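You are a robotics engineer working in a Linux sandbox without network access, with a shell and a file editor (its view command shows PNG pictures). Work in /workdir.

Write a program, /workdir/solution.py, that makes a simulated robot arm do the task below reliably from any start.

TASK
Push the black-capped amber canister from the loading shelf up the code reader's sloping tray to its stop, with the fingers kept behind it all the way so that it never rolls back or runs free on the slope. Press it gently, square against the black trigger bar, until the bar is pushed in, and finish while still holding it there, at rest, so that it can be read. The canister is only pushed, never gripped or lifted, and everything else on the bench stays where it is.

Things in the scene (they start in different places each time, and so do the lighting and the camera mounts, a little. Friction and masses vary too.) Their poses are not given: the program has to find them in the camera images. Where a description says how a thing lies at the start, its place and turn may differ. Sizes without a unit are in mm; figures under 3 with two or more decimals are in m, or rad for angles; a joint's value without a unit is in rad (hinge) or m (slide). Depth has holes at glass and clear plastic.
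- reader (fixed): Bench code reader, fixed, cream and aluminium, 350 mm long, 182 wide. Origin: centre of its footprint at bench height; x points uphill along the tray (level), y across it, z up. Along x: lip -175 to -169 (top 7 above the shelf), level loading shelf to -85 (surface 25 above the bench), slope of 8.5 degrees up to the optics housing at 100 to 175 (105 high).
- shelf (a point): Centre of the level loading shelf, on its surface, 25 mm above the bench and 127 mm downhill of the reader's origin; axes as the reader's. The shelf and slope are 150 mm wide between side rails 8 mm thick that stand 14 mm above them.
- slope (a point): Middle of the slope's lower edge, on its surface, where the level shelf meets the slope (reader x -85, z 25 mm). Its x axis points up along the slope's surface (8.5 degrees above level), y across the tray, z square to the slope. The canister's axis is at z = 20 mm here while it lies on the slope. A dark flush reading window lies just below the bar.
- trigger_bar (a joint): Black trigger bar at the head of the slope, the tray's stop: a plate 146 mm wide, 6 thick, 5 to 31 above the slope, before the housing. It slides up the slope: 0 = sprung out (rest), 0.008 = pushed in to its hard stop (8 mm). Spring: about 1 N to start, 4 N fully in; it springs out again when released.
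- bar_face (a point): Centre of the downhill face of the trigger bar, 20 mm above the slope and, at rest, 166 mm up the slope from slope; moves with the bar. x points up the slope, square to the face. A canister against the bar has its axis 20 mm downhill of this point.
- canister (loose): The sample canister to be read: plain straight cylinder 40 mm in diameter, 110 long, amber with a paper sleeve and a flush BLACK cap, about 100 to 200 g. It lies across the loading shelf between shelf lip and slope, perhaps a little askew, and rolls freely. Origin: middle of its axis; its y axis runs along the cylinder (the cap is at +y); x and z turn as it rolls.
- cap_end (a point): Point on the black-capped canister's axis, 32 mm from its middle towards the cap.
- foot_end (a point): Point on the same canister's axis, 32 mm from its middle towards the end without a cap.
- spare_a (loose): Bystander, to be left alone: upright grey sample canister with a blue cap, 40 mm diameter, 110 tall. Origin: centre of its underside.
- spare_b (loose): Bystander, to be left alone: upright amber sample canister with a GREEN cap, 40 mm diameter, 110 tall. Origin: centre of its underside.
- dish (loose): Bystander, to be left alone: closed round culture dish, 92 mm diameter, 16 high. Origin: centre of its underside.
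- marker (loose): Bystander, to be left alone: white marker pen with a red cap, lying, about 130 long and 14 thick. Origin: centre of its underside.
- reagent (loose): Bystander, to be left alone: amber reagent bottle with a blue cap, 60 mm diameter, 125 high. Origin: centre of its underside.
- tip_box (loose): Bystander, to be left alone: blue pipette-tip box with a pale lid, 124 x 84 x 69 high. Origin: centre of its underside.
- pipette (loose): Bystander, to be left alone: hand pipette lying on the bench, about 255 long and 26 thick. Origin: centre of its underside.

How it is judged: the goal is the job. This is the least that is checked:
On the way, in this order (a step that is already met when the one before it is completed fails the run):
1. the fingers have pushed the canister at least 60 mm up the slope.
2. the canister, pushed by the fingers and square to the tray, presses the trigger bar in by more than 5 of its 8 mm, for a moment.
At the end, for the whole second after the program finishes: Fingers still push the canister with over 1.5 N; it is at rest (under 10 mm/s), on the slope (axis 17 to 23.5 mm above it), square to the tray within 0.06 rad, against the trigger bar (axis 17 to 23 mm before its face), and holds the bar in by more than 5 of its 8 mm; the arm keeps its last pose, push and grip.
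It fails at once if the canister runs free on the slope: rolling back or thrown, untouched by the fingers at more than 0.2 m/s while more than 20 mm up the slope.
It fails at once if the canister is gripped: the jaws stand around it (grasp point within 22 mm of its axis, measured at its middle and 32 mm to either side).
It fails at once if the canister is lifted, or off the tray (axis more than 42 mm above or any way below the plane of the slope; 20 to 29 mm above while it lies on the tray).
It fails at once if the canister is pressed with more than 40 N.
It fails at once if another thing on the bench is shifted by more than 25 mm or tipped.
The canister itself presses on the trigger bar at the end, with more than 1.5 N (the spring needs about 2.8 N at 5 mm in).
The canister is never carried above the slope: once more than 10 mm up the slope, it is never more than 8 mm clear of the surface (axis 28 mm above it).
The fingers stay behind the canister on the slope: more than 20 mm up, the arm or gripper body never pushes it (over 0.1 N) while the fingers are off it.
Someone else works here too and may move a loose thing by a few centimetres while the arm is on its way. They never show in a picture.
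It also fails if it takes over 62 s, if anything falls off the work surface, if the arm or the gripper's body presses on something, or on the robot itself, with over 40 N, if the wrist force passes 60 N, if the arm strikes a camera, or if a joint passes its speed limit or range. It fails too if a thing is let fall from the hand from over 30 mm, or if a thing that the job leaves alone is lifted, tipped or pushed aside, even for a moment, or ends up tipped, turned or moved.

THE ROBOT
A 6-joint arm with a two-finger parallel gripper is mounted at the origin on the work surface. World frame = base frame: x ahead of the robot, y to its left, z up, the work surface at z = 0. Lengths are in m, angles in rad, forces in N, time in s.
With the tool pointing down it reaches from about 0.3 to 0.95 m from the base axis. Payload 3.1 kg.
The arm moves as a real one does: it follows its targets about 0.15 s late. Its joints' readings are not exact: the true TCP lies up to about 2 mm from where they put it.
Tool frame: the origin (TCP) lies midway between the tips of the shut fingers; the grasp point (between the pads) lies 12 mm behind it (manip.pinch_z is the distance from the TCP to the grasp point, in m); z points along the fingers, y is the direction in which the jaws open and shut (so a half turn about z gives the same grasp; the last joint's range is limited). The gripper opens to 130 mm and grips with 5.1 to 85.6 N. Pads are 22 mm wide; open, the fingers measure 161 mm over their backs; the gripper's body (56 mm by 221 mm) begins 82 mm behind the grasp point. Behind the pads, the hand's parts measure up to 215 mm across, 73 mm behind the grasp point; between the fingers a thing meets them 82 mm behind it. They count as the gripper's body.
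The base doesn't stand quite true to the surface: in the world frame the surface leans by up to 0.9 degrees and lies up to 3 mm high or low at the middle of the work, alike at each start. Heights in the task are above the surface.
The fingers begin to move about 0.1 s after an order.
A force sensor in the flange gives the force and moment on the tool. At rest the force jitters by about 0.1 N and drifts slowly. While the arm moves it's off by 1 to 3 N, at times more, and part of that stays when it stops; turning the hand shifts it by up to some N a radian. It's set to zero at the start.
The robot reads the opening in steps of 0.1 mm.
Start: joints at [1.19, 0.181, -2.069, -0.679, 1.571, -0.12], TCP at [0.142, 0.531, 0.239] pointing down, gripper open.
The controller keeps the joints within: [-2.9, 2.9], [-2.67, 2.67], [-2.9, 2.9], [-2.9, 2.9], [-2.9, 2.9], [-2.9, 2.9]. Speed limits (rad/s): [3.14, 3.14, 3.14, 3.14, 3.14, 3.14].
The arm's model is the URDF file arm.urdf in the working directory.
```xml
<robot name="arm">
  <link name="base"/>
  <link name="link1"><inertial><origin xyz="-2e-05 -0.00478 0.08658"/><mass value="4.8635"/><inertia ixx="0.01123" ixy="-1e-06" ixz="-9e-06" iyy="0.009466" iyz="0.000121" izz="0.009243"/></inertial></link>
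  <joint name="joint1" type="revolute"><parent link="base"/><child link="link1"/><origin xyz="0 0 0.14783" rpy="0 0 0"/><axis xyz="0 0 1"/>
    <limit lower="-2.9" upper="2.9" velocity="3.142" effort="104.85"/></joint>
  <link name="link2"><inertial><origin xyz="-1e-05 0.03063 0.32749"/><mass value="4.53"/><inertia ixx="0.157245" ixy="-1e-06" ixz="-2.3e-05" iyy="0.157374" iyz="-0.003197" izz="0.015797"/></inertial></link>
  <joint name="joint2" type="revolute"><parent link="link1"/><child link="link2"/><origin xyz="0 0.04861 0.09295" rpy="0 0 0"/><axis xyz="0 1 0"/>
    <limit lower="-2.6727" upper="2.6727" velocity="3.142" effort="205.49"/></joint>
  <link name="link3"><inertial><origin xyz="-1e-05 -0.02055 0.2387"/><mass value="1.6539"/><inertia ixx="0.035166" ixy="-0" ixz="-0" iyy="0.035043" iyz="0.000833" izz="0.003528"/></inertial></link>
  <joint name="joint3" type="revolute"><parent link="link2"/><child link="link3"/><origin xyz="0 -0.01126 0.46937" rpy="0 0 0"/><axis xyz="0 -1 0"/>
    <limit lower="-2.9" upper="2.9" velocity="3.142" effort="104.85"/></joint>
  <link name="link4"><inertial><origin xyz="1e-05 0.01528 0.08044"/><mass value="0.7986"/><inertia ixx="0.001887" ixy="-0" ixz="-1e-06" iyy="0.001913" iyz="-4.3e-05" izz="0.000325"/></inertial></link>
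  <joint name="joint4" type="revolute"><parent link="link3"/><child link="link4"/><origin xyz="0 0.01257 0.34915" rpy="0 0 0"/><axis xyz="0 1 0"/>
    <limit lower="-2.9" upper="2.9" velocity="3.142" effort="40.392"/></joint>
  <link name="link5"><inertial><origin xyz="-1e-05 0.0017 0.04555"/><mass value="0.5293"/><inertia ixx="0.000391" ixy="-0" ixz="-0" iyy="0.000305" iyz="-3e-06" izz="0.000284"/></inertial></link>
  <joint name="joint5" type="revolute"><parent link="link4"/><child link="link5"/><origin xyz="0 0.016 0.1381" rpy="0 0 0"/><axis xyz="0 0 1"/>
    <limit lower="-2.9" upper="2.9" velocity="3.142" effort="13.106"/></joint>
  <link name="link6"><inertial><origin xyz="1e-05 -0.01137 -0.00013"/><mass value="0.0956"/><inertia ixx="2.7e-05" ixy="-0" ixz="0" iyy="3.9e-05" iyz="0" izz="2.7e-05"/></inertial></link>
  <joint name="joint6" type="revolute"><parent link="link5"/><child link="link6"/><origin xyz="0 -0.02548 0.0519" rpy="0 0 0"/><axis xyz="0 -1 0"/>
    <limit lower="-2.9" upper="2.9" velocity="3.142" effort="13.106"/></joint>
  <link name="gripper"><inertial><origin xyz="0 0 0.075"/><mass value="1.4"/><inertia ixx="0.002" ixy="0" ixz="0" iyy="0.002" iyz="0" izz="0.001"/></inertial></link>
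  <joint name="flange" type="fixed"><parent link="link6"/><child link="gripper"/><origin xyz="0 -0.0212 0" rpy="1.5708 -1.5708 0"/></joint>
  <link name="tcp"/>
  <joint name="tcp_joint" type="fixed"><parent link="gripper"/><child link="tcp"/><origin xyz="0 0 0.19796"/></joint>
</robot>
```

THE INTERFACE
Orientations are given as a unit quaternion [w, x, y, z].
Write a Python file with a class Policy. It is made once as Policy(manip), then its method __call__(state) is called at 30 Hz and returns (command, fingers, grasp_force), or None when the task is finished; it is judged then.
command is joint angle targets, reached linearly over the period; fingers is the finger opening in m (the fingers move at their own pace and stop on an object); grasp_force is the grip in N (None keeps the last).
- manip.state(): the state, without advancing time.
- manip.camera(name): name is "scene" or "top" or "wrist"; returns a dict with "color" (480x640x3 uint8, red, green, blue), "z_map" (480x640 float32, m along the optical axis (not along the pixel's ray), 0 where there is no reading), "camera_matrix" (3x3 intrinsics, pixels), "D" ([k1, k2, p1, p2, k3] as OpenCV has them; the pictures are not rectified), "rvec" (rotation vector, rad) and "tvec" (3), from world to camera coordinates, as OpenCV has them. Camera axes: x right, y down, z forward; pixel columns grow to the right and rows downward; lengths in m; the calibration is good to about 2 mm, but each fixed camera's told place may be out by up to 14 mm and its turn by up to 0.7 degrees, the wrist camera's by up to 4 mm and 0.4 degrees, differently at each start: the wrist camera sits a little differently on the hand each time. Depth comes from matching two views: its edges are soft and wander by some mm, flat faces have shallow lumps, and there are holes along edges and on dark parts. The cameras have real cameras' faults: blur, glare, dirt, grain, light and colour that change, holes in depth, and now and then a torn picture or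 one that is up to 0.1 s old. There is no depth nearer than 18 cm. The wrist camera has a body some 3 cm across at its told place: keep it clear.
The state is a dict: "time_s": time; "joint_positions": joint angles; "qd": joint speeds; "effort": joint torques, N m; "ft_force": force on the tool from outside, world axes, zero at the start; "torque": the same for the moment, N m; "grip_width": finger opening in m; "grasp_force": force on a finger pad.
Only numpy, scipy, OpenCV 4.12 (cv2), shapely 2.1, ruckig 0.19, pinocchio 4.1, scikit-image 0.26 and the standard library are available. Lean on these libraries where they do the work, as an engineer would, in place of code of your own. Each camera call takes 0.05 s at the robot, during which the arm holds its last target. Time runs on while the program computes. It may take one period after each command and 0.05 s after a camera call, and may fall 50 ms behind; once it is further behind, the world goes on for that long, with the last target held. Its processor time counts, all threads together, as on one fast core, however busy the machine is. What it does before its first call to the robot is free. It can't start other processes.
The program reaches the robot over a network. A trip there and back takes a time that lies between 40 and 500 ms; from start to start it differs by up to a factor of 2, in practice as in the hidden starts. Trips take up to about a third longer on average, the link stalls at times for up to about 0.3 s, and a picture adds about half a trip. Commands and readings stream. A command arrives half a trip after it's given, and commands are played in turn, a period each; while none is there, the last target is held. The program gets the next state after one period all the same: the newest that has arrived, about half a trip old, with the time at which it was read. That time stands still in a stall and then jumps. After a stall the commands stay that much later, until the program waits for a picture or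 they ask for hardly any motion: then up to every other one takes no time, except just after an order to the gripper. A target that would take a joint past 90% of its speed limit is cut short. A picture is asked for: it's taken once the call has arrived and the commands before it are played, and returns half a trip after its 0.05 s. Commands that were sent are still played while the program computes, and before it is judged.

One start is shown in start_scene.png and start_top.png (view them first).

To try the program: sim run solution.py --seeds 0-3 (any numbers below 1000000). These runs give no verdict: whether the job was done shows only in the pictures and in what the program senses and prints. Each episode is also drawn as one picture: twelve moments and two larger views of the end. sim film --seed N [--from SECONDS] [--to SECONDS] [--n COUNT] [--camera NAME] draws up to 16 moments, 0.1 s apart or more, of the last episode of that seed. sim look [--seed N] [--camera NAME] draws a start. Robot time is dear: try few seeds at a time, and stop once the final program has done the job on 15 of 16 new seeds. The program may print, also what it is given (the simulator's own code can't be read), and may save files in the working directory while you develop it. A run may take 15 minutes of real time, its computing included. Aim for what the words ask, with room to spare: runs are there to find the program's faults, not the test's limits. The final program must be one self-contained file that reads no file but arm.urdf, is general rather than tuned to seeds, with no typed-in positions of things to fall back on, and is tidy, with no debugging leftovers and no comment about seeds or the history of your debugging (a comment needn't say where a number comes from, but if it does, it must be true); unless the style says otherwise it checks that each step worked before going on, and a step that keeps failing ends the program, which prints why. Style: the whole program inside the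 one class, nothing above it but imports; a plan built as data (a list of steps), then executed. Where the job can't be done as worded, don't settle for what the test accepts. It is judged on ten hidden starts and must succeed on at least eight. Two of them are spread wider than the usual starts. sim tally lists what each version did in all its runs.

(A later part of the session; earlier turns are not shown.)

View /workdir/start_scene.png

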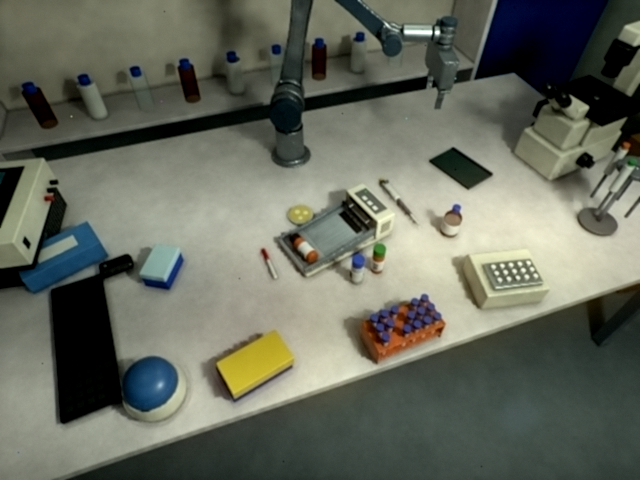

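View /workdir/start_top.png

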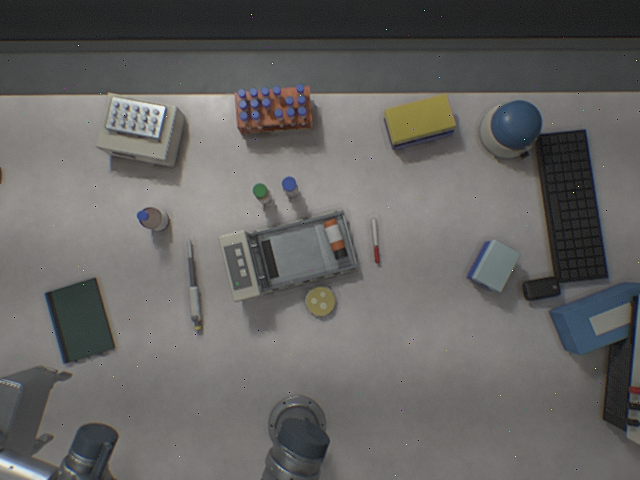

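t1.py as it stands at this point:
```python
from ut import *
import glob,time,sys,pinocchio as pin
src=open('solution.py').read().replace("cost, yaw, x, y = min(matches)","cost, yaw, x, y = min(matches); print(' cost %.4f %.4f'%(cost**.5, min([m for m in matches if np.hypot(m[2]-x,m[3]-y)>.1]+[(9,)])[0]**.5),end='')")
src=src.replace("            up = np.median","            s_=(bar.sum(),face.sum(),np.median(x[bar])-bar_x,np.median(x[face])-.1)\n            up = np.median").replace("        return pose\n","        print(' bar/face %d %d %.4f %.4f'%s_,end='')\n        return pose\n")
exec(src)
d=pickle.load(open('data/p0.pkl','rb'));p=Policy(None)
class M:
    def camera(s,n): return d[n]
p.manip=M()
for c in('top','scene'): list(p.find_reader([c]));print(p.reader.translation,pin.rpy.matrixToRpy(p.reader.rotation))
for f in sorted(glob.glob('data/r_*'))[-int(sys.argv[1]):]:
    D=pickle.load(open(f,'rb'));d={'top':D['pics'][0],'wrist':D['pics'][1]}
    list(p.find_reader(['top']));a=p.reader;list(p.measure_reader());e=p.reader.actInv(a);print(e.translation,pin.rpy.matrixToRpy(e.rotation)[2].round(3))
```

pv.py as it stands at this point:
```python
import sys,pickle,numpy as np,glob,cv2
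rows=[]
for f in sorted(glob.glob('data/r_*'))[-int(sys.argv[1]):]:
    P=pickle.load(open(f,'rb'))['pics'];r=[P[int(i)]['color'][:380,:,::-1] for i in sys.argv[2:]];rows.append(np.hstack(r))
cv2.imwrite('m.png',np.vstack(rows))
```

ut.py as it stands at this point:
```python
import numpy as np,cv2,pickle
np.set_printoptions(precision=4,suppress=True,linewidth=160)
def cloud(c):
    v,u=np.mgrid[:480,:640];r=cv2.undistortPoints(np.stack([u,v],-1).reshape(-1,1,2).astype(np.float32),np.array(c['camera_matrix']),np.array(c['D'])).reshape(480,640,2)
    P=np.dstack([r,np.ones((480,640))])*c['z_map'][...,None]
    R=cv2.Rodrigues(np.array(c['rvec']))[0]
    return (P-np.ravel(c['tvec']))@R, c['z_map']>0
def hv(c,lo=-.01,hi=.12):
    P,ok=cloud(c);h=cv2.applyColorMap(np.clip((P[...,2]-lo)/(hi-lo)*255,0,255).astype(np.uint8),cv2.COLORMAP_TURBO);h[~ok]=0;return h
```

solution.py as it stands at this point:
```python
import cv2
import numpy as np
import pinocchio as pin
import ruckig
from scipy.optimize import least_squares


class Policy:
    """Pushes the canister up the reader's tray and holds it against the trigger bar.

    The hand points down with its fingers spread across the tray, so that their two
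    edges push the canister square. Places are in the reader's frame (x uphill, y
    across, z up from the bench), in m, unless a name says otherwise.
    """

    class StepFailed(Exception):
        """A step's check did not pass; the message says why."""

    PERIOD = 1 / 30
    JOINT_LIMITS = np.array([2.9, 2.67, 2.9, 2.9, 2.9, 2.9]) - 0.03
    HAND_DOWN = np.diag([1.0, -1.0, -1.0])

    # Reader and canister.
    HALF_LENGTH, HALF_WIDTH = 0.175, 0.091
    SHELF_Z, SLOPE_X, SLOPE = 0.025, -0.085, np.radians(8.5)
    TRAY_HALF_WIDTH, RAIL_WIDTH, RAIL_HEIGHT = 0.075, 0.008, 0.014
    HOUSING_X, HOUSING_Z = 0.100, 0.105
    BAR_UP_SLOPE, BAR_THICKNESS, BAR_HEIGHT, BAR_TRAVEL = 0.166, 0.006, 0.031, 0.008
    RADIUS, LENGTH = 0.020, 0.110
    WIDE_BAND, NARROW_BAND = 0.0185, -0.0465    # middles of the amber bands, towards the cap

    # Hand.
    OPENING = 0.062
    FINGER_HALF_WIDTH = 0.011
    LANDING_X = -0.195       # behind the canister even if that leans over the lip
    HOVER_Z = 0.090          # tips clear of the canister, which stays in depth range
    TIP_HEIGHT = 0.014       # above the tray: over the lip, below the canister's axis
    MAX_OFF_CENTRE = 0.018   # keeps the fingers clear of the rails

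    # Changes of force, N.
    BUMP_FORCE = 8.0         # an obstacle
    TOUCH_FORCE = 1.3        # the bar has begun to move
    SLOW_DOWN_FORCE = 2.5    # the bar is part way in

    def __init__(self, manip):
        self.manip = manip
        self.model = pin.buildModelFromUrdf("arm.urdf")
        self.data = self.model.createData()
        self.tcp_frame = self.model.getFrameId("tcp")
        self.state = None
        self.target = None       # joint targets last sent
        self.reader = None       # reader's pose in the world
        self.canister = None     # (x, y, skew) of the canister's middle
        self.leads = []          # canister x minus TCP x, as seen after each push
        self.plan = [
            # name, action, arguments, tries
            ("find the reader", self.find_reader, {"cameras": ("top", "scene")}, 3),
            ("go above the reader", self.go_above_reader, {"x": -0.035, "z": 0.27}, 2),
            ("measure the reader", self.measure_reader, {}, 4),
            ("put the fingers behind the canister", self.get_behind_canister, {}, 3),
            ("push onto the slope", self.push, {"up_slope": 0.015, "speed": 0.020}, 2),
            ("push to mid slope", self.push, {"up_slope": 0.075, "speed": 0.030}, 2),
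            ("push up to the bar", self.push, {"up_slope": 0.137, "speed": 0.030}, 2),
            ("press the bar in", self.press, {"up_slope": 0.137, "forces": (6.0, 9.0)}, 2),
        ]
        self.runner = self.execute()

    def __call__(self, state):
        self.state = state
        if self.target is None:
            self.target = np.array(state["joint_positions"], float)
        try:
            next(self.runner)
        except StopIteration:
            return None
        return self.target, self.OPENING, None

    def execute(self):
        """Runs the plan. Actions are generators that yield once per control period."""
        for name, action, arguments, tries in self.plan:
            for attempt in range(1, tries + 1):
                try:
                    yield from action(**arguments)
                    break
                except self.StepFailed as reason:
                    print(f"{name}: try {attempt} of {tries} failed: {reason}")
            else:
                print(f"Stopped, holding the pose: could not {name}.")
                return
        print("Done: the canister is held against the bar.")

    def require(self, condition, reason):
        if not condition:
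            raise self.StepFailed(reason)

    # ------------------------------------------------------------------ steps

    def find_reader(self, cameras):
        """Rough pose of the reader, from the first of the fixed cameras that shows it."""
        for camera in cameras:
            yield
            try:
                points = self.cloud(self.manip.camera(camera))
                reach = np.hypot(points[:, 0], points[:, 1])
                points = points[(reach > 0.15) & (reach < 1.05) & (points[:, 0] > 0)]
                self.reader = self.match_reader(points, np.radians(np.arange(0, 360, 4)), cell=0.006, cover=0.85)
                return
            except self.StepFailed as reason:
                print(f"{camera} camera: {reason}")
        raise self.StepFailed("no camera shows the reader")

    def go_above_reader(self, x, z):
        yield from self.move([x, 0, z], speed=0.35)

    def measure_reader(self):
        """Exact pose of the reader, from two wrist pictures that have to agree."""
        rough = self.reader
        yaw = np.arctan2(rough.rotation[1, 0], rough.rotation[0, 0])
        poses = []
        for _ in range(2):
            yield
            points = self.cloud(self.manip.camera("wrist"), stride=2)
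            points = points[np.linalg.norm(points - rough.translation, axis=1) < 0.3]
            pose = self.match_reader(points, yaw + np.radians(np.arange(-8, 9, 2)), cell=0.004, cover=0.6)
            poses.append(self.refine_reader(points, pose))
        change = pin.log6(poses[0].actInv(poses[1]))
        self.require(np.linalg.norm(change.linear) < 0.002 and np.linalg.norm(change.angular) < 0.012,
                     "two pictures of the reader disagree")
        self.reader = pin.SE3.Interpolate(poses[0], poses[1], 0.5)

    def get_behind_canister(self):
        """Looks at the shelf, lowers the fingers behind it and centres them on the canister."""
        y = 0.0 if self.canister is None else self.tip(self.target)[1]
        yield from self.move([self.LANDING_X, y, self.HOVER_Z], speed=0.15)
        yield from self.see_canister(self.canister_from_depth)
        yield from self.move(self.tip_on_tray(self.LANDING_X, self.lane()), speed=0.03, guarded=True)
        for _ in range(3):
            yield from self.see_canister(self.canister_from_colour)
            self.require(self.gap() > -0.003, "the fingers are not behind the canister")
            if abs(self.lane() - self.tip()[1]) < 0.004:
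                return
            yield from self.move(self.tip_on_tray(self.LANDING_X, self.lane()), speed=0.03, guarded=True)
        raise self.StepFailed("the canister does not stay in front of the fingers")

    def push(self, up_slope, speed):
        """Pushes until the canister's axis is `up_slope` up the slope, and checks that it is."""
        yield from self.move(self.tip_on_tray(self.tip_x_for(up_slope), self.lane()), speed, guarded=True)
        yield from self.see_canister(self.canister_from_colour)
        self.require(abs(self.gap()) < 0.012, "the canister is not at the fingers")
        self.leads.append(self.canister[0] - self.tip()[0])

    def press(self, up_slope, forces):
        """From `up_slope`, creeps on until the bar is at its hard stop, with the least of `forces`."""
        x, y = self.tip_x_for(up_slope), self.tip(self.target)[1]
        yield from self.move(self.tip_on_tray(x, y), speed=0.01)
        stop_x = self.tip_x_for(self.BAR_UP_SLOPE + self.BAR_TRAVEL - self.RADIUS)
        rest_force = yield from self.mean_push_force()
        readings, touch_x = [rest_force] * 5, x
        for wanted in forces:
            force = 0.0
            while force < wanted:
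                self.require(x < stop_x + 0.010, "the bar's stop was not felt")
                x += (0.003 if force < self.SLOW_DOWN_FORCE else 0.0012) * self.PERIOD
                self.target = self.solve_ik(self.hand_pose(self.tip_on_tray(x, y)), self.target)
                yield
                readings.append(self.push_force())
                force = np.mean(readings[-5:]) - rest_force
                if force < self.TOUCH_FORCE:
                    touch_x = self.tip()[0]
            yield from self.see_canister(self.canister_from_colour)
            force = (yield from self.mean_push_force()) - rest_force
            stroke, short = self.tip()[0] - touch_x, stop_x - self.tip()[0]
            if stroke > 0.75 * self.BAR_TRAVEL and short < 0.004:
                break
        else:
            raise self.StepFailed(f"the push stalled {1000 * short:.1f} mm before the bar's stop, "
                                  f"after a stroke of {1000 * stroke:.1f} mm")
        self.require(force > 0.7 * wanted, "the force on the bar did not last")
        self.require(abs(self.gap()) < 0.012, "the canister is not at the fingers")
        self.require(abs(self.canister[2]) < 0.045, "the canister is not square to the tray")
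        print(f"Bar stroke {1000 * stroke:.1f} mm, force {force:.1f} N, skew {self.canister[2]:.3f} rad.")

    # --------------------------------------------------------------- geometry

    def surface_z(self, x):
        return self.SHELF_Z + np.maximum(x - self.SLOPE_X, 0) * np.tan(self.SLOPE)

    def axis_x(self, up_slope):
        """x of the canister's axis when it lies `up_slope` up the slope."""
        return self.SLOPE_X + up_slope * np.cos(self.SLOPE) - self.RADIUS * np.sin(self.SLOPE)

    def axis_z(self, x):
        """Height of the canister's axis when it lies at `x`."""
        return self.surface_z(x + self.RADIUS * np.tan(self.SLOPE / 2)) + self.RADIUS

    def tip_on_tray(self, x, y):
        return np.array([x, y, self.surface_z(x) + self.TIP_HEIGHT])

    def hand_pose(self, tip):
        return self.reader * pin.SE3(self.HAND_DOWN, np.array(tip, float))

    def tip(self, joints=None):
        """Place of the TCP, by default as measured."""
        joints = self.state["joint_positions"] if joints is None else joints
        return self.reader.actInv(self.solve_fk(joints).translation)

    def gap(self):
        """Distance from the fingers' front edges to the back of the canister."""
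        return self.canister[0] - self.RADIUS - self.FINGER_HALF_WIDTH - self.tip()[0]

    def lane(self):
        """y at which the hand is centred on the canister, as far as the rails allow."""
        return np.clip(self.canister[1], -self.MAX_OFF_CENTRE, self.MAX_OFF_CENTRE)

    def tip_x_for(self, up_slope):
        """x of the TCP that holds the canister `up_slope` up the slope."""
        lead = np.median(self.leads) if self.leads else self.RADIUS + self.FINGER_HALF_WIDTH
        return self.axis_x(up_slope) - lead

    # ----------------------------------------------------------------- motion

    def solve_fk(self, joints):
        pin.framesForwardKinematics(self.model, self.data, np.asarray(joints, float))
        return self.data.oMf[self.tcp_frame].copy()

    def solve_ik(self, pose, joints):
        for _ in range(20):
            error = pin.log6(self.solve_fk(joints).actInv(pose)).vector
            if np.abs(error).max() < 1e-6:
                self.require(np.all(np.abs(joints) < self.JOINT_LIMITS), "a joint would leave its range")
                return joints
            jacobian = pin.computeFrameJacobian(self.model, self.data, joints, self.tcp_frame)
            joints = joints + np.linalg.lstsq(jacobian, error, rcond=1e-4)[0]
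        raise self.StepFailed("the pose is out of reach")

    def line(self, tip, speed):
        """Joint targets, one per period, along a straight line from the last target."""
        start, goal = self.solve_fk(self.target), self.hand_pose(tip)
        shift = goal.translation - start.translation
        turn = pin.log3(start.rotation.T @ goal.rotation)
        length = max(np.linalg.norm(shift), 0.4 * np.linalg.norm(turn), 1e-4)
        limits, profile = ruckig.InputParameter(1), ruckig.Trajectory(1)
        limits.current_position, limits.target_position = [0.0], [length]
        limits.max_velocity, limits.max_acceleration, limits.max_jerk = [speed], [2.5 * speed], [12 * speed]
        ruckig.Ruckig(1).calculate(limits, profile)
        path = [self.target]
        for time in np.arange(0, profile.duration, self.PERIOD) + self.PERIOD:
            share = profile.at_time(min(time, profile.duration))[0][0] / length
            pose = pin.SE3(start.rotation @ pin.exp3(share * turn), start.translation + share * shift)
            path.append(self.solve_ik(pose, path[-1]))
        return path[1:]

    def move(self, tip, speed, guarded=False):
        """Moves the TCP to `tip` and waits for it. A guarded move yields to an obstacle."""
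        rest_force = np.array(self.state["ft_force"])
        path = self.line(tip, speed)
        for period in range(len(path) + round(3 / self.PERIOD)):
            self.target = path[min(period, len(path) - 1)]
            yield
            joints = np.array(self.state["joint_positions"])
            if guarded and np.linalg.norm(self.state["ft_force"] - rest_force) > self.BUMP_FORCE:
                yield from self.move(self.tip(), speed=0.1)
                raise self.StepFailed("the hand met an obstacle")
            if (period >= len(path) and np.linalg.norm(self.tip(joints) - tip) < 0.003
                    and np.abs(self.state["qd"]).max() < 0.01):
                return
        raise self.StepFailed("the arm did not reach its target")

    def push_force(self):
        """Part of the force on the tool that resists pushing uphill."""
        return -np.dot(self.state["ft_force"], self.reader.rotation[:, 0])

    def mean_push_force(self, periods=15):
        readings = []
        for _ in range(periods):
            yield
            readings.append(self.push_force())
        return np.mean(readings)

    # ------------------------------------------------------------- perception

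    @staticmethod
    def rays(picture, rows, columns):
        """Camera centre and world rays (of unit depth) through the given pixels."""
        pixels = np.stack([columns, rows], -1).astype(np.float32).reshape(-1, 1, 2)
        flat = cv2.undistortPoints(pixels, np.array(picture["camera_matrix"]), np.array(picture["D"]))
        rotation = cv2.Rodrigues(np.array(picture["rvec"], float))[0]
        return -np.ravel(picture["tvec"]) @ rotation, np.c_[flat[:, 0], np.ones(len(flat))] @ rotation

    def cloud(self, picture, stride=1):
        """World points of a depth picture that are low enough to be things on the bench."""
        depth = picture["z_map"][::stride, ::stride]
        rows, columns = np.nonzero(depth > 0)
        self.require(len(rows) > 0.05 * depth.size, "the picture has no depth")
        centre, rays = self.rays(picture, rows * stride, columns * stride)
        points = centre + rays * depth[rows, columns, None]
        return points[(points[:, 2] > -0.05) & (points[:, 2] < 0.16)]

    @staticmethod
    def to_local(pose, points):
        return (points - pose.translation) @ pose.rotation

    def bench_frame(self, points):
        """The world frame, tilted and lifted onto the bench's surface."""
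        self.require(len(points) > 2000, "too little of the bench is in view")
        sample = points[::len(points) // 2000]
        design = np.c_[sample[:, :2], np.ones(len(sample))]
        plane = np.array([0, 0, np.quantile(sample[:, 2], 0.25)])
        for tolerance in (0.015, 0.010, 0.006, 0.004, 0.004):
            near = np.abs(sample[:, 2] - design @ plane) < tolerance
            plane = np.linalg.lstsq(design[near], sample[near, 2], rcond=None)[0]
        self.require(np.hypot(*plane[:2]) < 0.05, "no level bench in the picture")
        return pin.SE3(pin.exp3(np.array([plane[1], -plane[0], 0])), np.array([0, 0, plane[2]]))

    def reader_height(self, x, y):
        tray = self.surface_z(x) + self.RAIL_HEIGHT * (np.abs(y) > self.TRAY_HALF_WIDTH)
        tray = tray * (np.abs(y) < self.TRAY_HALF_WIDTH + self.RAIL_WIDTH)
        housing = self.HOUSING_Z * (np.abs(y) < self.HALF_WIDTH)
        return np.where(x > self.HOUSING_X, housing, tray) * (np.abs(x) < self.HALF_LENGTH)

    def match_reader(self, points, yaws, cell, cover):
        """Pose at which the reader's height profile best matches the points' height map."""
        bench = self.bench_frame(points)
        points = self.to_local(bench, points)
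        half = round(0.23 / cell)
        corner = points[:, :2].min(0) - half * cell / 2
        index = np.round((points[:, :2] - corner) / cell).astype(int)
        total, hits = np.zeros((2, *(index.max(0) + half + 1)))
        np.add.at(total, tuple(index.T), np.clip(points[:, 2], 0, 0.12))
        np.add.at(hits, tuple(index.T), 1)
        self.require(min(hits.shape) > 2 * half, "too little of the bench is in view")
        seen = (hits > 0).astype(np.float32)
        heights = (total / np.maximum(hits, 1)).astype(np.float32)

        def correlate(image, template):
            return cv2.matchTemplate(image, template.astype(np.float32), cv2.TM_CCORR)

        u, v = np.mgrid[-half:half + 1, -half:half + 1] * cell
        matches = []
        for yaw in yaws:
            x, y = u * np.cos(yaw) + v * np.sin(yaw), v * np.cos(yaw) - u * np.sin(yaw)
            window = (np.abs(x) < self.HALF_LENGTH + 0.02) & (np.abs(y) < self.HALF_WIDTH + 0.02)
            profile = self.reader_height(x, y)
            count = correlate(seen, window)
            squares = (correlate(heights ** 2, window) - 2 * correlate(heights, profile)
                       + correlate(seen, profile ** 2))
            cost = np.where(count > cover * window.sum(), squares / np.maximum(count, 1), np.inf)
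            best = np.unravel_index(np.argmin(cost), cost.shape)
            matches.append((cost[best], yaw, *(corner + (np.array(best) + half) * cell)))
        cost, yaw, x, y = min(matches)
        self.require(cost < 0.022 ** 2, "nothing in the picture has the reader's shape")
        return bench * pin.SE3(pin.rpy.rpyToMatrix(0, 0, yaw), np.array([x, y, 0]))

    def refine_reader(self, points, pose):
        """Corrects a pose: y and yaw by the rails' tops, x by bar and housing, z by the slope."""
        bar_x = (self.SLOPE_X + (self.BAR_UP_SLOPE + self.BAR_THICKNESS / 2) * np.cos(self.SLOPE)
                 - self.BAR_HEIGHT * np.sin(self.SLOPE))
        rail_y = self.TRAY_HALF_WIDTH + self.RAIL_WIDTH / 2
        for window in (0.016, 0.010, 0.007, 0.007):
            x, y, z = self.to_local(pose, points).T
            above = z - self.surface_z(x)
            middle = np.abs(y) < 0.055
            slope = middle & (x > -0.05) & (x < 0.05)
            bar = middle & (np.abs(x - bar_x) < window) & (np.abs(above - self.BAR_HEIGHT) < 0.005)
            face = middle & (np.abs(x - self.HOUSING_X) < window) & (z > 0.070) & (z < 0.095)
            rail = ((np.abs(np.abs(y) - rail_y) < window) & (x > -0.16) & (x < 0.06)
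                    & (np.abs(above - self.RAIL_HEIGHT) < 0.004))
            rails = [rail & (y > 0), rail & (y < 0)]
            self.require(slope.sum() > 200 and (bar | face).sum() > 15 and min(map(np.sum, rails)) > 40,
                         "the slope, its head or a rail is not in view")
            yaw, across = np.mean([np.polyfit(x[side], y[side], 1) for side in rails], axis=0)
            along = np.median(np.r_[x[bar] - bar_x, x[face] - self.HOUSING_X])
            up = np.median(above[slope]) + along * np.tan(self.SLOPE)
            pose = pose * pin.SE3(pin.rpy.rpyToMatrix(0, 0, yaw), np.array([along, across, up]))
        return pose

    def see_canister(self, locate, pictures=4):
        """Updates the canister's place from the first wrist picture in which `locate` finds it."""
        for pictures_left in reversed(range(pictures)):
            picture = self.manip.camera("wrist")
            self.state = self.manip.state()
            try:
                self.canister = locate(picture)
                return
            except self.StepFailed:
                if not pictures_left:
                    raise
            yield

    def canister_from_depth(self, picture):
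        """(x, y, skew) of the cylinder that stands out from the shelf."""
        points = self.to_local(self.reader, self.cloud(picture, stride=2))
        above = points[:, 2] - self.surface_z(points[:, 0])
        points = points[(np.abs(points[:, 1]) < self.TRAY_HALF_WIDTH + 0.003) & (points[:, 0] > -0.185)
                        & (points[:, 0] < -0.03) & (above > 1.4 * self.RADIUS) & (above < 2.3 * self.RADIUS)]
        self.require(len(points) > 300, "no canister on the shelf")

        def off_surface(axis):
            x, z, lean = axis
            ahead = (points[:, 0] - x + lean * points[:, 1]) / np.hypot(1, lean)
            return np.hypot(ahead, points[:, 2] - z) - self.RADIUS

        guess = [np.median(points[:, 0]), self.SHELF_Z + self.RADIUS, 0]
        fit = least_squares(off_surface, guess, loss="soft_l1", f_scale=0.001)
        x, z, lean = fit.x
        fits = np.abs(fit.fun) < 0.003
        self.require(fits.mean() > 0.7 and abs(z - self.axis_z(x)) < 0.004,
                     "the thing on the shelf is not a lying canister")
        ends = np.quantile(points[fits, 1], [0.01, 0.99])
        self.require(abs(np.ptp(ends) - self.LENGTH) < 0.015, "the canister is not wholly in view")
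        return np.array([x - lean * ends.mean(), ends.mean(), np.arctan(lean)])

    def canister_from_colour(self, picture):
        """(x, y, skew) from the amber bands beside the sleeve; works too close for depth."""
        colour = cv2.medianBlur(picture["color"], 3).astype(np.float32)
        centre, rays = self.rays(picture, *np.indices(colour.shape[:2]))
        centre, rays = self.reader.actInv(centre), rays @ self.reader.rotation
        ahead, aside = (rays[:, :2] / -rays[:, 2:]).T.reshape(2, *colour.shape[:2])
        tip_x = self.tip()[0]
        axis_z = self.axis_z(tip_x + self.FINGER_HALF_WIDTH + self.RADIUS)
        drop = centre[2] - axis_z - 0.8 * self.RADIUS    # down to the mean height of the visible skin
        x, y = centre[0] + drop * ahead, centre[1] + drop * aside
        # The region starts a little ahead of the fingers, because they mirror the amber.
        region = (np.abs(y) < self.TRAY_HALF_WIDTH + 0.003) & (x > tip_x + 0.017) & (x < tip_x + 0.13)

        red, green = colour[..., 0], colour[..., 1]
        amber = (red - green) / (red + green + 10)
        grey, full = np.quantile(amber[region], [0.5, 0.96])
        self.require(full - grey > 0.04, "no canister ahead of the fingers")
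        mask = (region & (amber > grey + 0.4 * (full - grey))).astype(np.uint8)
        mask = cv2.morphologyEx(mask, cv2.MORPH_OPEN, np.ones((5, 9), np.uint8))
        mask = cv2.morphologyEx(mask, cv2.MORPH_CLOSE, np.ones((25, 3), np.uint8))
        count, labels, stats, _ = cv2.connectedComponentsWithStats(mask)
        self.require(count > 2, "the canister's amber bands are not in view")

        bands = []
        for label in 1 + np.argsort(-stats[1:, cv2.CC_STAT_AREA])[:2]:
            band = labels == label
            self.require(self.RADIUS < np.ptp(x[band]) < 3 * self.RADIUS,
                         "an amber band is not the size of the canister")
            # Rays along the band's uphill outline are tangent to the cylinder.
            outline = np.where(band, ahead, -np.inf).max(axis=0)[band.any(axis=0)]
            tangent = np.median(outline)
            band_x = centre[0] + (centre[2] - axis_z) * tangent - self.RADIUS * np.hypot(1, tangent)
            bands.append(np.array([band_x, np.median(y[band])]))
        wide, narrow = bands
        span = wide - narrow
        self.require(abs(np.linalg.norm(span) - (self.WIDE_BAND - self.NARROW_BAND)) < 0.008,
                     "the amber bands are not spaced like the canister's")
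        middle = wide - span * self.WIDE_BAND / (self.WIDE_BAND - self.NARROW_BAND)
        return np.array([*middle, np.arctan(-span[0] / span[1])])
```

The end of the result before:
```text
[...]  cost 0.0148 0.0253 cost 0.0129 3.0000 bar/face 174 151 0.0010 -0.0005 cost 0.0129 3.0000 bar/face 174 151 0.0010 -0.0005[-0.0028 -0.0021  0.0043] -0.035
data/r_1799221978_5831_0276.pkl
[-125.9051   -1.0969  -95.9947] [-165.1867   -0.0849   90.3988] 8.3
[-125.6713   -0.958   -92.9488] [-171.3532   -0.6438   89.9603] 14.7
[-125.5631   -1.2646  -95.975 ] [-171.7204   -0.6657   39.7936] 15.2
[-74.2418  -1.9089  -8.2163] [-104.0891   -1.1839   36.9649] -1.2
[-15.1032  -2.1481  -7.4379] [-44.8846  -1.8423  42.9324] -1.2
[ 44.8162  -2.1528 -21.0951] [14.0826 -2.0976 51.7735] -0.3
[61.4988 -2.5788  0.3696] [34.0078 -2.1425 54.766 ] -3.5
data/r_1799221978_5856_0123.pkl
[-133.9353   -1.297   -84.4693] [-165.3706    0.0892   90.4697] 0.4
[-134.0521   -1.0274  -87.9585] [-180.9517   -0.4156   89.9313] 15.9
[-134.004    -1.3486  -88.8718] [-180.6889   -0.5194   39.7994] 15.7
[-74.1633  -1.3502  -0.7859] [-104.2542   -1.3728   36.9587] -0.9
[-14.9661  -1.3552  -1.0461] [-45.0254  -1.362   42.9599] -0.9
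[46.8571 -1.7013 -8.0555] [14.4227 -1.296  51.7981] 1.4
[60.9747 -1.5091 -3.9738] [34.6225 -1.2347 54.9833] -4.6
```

```bash
cd /workdir; sim run dev.py --seeds 10-13; python t1.py 4; python pv.py 4 3 4 -1
```

View /workdir/m.png

```text
seed 10: ran (34.58 s, 0.43 s of it while the program computed)
  peaks (forces smoothed over 0.04 s; joint_speed as a share of its limit): {'wrist_N': 7.68, 'joint_speed': 0.29}
  printed:
    depth 7.5 [-129.1    3.5  -60. ]
    colour 10.4 [-130.     2.9  -64.3] tip [-195.     3.4   39. ] gap 34.0
    colour 16.3 [-77.1   2.1  -0.7] tip [-104.1    3.    38.9] gap -4.0
    colour 19.6 [-13.6   1.5  -7.5] tip [-40.8   2.2  45.6] gap -3.8
    colour 22.9 [49.5  0.9 -1.2] tip [20.4  1.5 54.7] gap -1.9
    colour 32.6 [61.5  0.7 -1.8] tip [37.3  1.5 57.3] gap -6.8
    Bar stroke 8.5 mm, force 7.2 N, skew -0.002 rad.
    Done: the canister is held against the bar.
    data/r_1799222113_5057_0402.pkl yaw [-0.004 -0.005  1.338]
seed 11: ran (33.29 s, 0.53 s of it while the program computed)
  peaks (forces smoothed over 0.04 s; joint_speed as a share of its limit): {'wrist_N': 7.99, 'joint_speed': 0.26}
  printed:
    depth 6.8 [-116.9   11.7   54. ]
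    colour 9.7 [-118.2   11.6   57.5] tip [-195.    11.6   39. ] gap 45.9
    colour 15.4 [-78.8   9.1 -14.7] tip [-104.1   11.6   39. ] gap -5.6
    colour 18.8 [-13.8   6.9  -7.5] tip [-39.1   9.1  45.8] gap -5.6
    colour 22.0 [ 48.1   4.8 -28.6] tip [22.1  6.9 55. ] gap -5.1
    colour 31.3 [ 61.7   4.6 -15. ] tip [38.7  6.9 57.4] gap -7.9
    Bar stroke 8.5 mm, force 7.2 N, skew -0.015 rad.
    Done: the canister is held against the bar.
    data/r_1799222112_5055_0964.pkl yaw [-0.013 -0.005  1.252]
seed 12: ran (33.14 s, 0.53 s of it while the program computed)
  peaks (forces smoothed over 0.04 s; joint_speed as a share of its limit): {'wrist_N': 9.34, 'joint_speed': 0.29}
  printed:
    depth 7.1 [-128.1   -4.3  -93. ]
    colour 10.0 [-130.2   -4.7 -105.8] tip [-195.    -4.3   39. ] gap 33.8
    colour 15.6 [-74.3  -7.8 -14.9] tip [-104.1   -4.7   39. ] gap -1.1
    colour 18.6 [-14.3 -10.2  -7.3] tip [-43.7  -7.8  45.2] gap -1.6
    colour 22.0 [ 47.6 -12.4 -14.2] tip [ 17.9 -10.2  54.3] gap -1.2
    colour 31.1 [ 60.9 -12.5  -2.3] tip [ 34.  -10.2  56.8] gap -4.0
    Bar stroke 7.8 mm, force 8.2 N, skew -0.002 rad.
    Done: the canister is held against the bar.
    data/r_1799222111_4802_0252.pkl yaw [-0.004 -0.004  1.357]
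seed 13: ran (25.19 s, 0.53 s of it while the program computed)
  peaks (forces smoothed over 0.04 s; joint_speed as a share of its limit): {'wrist_N': 2.01, 'joint_speed': 0.27}
  printed:
    depth 7.1 [-133.3   11.1 -116.6]
    colour 9.8 [-134.4   10.9 -123.6] tip [-195.    11.1   39. ] gap 29.6
    colour 15.4 [-74.6   6.4  -0.4] tip [-104.2   10.9   39. ] gap -1.4
    colour 18.5 [-14.2   2.3   6. ] tip [-43.4   6.4  45.2] gap -1.8
    push up to the bar: try 1 of 2 failed: the canister's amber bands are not in view
    push up to the bar: try 2 of 2 failed: the canister's amber bands are not in view
    Stopped, holding the pose: could not push up to the bar.
    data/r_1799222108_5831_0475.pkl yaw [-0.011 -0.009  1.412]
seed 10 drawn, picture: /workdir/pics/film_12_10.png
seed 11 drawn, picture: /workdir/pics/film_12_11.png
seed 12 drawn, picture: /workdir/pics/film_12_12.png
seed 13 drawn, picture: /workdir/pics/film_12_13.png
4 run
 cost 0.0149 0.0256[ 0.588  -0.0583  0.0069] [-0.0031 -0.0076  1.1868]
 cost 0.0169 0.0257[ 0.582  -0.0576  0.0205] [ 0.0036 -0.0124  1.2566]
 cost 0.0149 0.0255 cost 0.0139 3.0000 bar/face 176 129 0.0011 -0.0006 cost 0.0139 3.0000 bar/face 176 129 0.0011 -0.0006[ 0.0134 -0.0086  0.0043] -0.015
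 cost 0.0140 0.0261 cost 0.0145 3.0000 bar/face 178 138 0.0006 -0.0004 cost 0.0145 3.0000 bar/face 178 138 0.0006 -0.0004[ 0.0141 -0.0026 -0.0046] -0.031
 cost 0.0144 0.0252 cost 0.0134 3.0000 bar/face 164 151 0.0015 -0.0007 cost 0.0134 3.0000 bar/face 164 151 0.0015 -0.0007[ 0.0046  0.0158 -0.003 ] 0.005
 cost 0.0147 0.0263 cost 0.0137 3.0000 bar/face 171 146 0.0010 -0.0003 cost 0.0137 3.0000 bar/face 171 146 0.0010 -0.0003[ 0.0067 -0.0027 -0.0043] -0.01
```

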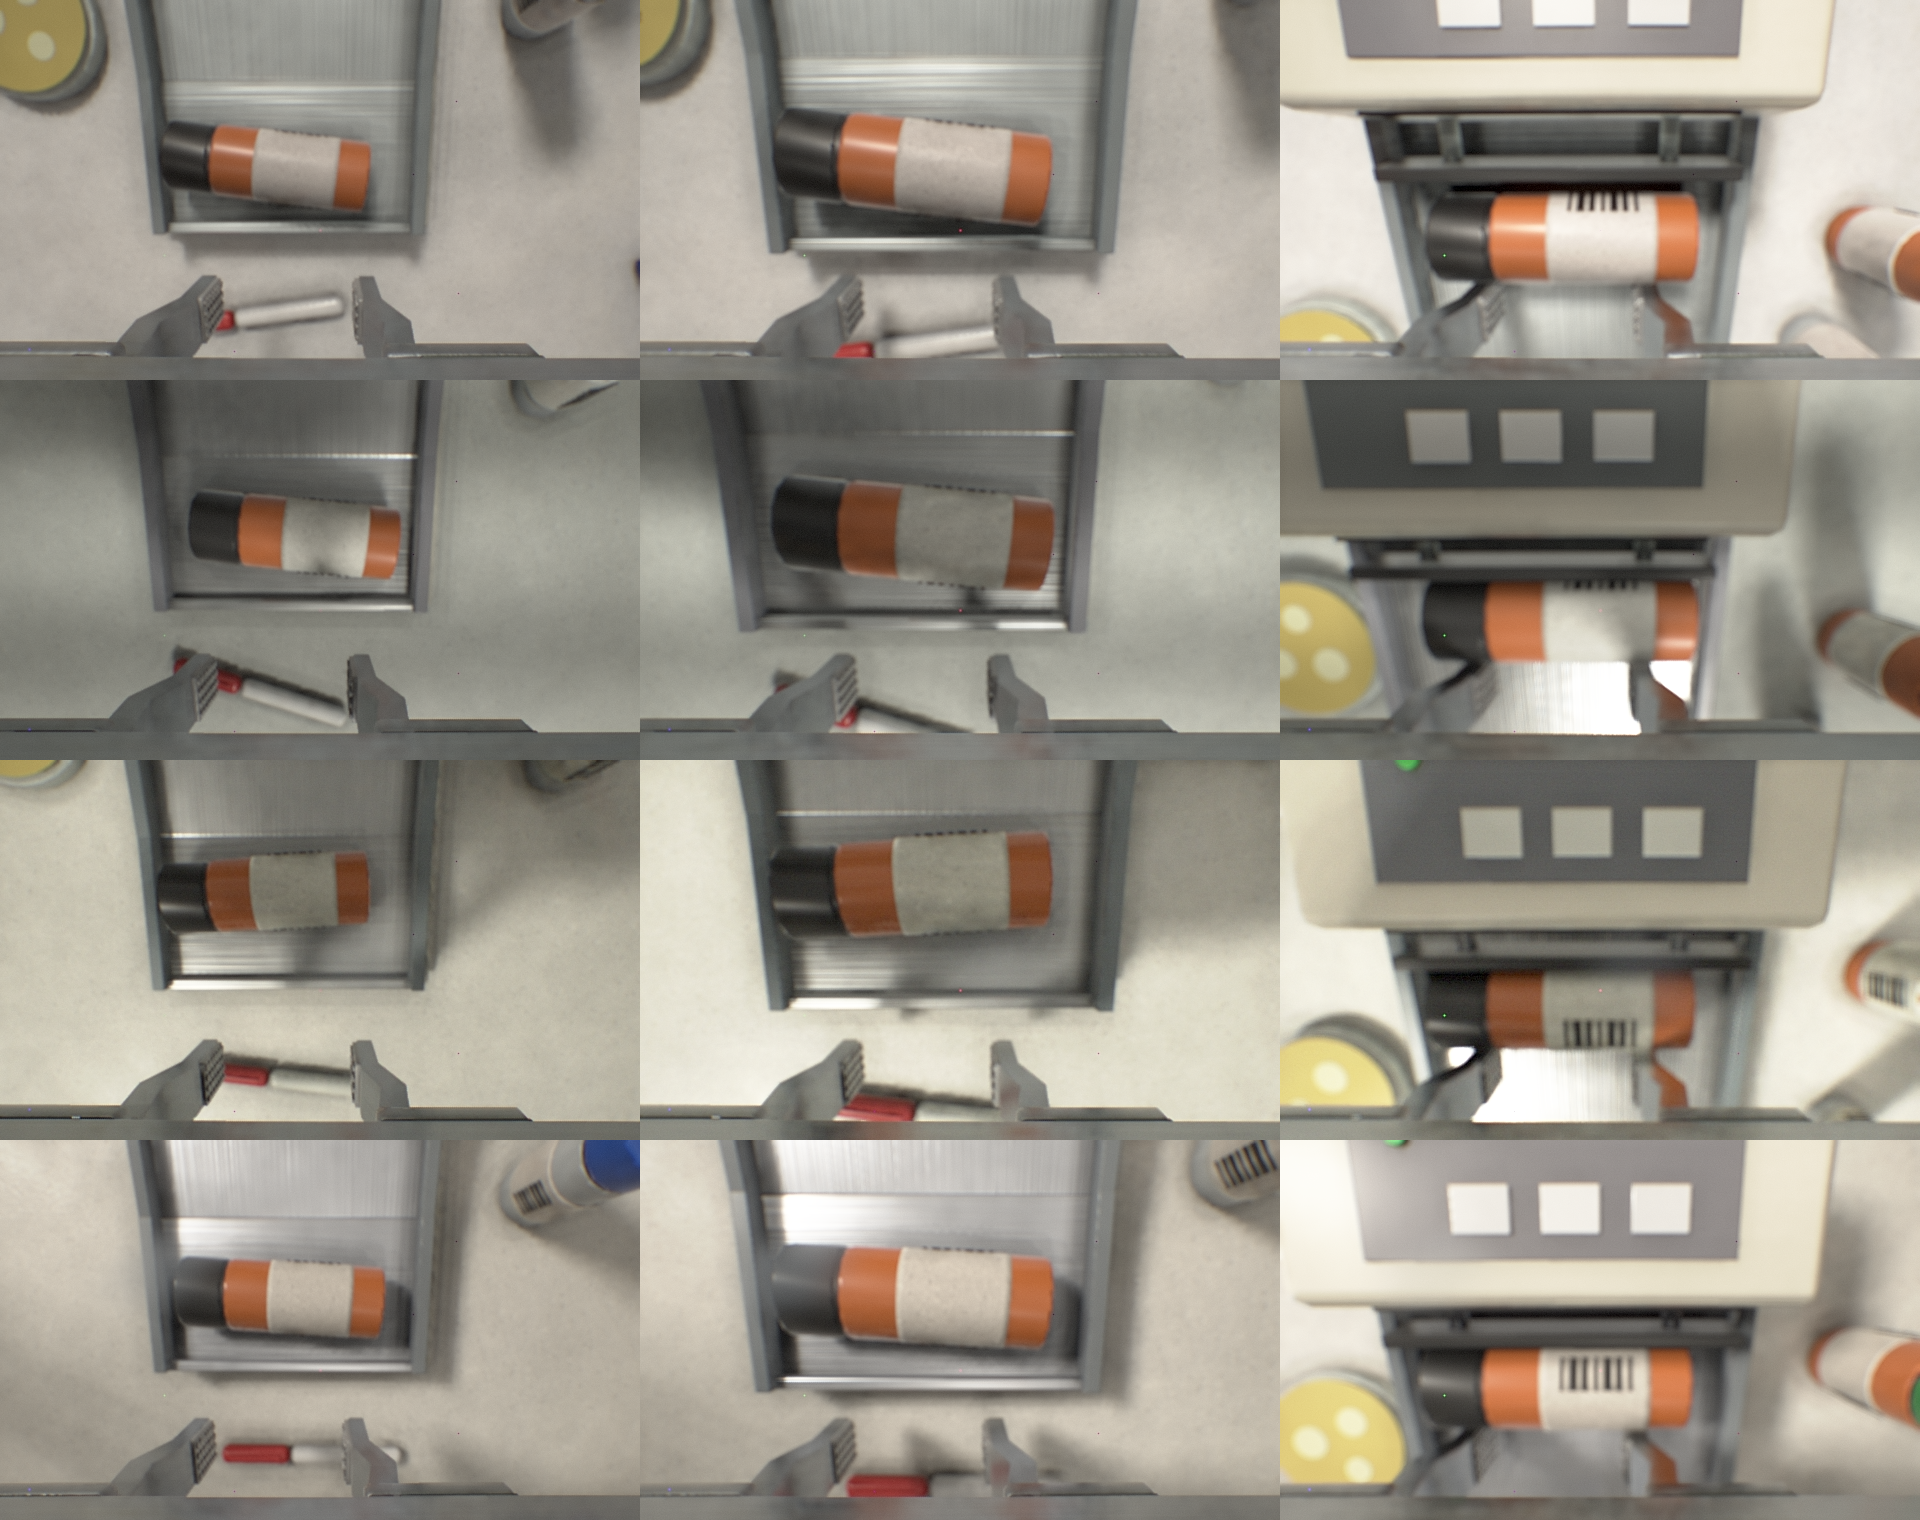

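```bash
cd /workdir; python - <<'E'
s=open('solution.py').read()
def rep(a,b):
    global s
    assert a in s,a
    s=s.replace(a,b)
rep("        amber = (red - green) / (red + green + 10)\n","        amber = (red - green) / (red + green + 80)    # the offset mutes tints in black parts\n")
rep("full - grey > 0.04","full - grey > 0.03")
rep('''        yield from self.move(self.tip_on_tray(self.tip_x_for(up_slope), self.lane()), speed, guarded=True)
''','''        y = self.tip(self.target)[1]    # steering sideways would only drag the canister along
        yield from self.move(self.tip_on_tray(self.tip_x_for(up_slope), y), speed, guarded=True)
''')
rep("        return self.canister[0] - self.RADIUS - self.FINGER_HALF_WIDTH - self.tip()[0]\n","        return self.canister[0] - self.tip()[0] - self.lead()\n")
rep('''        lead = np.median(self.leads) if self.leads else self.RADIUS + self.FINGER_HALF_WIDTH
        return self.axis_x(up_slope) - lead
''','''        return self.axis_x(up_slope) - self.lead()
''')
rep("    def gap(self):",'''    def lead(self):
        """How far ahead of the TCP the camera sees a canister that lies against the fingers."""
        return np.median(self.leads) if self.leads else self.RADIUS + self.FINGER_HALF_WIDTH

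    def gap(self):''')
rep("self.gap() > -0.003","self.gap() > -0.006")
open('solution.py','w').write(s)
E
cat > t3.py <<'E'
from ut import *
import glob,sys,pinocchio as pin
from solution import Policy
rng=np.random.default_rng(0);E=[];n=0;bad=[]
for f in sorted(glob.glob('data/r_*')):
    d=pickle.load(open(f,'rb'));p=Policy(None);last=None
    for i,c in enumerate(d['pics']):
        if c['name']!='wrist':continue
        p.reader=pin.SE3(c['reader']);p.state=c['st']
        if p.tip()[2]>.08: continue
        try:k=p.canister_from_colour(c)
        except Exception as e:print('RAW',f,i,e);continue
        if last is not None and abs(last-p.tip()[0])<.002: continue
        last=p.tip()[0];print(k*1e3,round((k[0]-p.tip()[0]-.031)*1e3,1))
        for j in range(8):
            g=rng.uniform(.45,1.6)*rng.uniform(.85,1.15,3);im=cv2.GaussianBlur(c['color'].astype(np.float32),(0,0),rng.uniform(.3,2))*g
            v,u=np.mgrid[:480,:640];im=im+(rng.uniform(0,110)*np.exp(-((u-rng.uniform(150,450))**2+(v-rng.uniform(150,300))**2)/(2*70**2)))[...,None]+rng.normal(0,5,im.shape)
            n+=1
            try:E.append(p.canister_from_colour(dict(c,color=np.clip(im,0,255).astype(np.uint8)))-k)
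            except Exception as e:bad.append(str(e))
E=np.abs(E)*1e3;print(n,bad,np.quantile(E,[.5,.95,.99,1],axis=0))
E
python t3.py
```

```text
[-133.8892   -1.4022  -82.6475] 15.8
[-74.168   -1.3693  -0.7851] -0.9
[-125.1595    5.7803 -116.1386] 17.4
[-76.9326   6.0276  -0.6246] -3.5
[-17.897    6.2599   5.5907] -4.0
[-125.5614   -1.3144  -96.0622] 15.2
[-74.1022  -1.939  -11.2909] -1.0
[-15.1005  -2.2349  -7.5105] -1.2
[ 44.496   -2.2421 -14.1495] -0.6
[61.0382 -2.6985 10.2602] -4.0
[-133.8892   -1.4022  -82.6475] 15.8
[-74.1637  -1.398   -0.7769] -0.9
[-14.9806  -1.3941  -0.7307] -1.0
[45.9816 -1.4119 -7.4421] 0.6
[60.9191 -1.5858 -2.7827] -4.7
[-134.3523   10.7868 -123.7586] 29.7
[-74.5562   6.2895  -0.3669] -1.1
[-14.2234   2.2935   5.8418] -1.6
[ 51.1008  -1.8098 -69.356 ] 2.3
[-130.0487   -4.8124 -108.2871] 34.0
[-74.2616  -7.8102 -14.8945] -0.8
[-14.2546 -10.3254  -7.3398] -1.4
[ 47.621  -12.4084 -14.2047] -1.2
[ 60.8912 -12.6403  -1.5373] -4.1
[-117.9385   11.5649   52.483 ] 46.0
[-78.6344   9.015   -7.8681] -5.3
[-13.7553   6.7727  -7.5315] -5.4
[ 47.7223   4.7932 -21.3337] -5.0
[ 61.2794   4.4875 -15.2754] -8.3
[-130.0456    2.9058  -64.2959] 34.0
[-77.1207   2.109   -0.6657] -3.8
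[-13.5834   1.4461  -7.4523] -3.5
[48.7495  0.8903  6.0688] -2.5
[61.3658  0.6671 -8.4102] -6.8
272 ['no canister ahead of the fingers', "the canister's amber bands are not in view", 'an amber band is not the size of the canister', "the canister's amber bands are not in view", 'no canister ahead of the fingers', 'an amber band is not the size of the canister', 'an amber band is not the size of the canister', 'an amber band is not the size of the canister', 'an amber band is not the size of the canister', 'an amber band is not the size of the canister', 'an amber band is not the size of the canister', 'an amber band is not the size of the canister', 'an amber band is not the size of the canister', 'an amber band is not the size of the canister', "the amber bands are not spaced like the canister's", "the amber bands are not spaced like the canister's", 'an amber band is not the size of the canister', 'an amber band is not the size of the canister'] [[  0.1958   0.0678   6.607 ]
 [  1.7845   0.489   45.5115]
 [  4.3311  28.5097 134.5999]
 [ 11.0253  34.1087 332.5221]]
```

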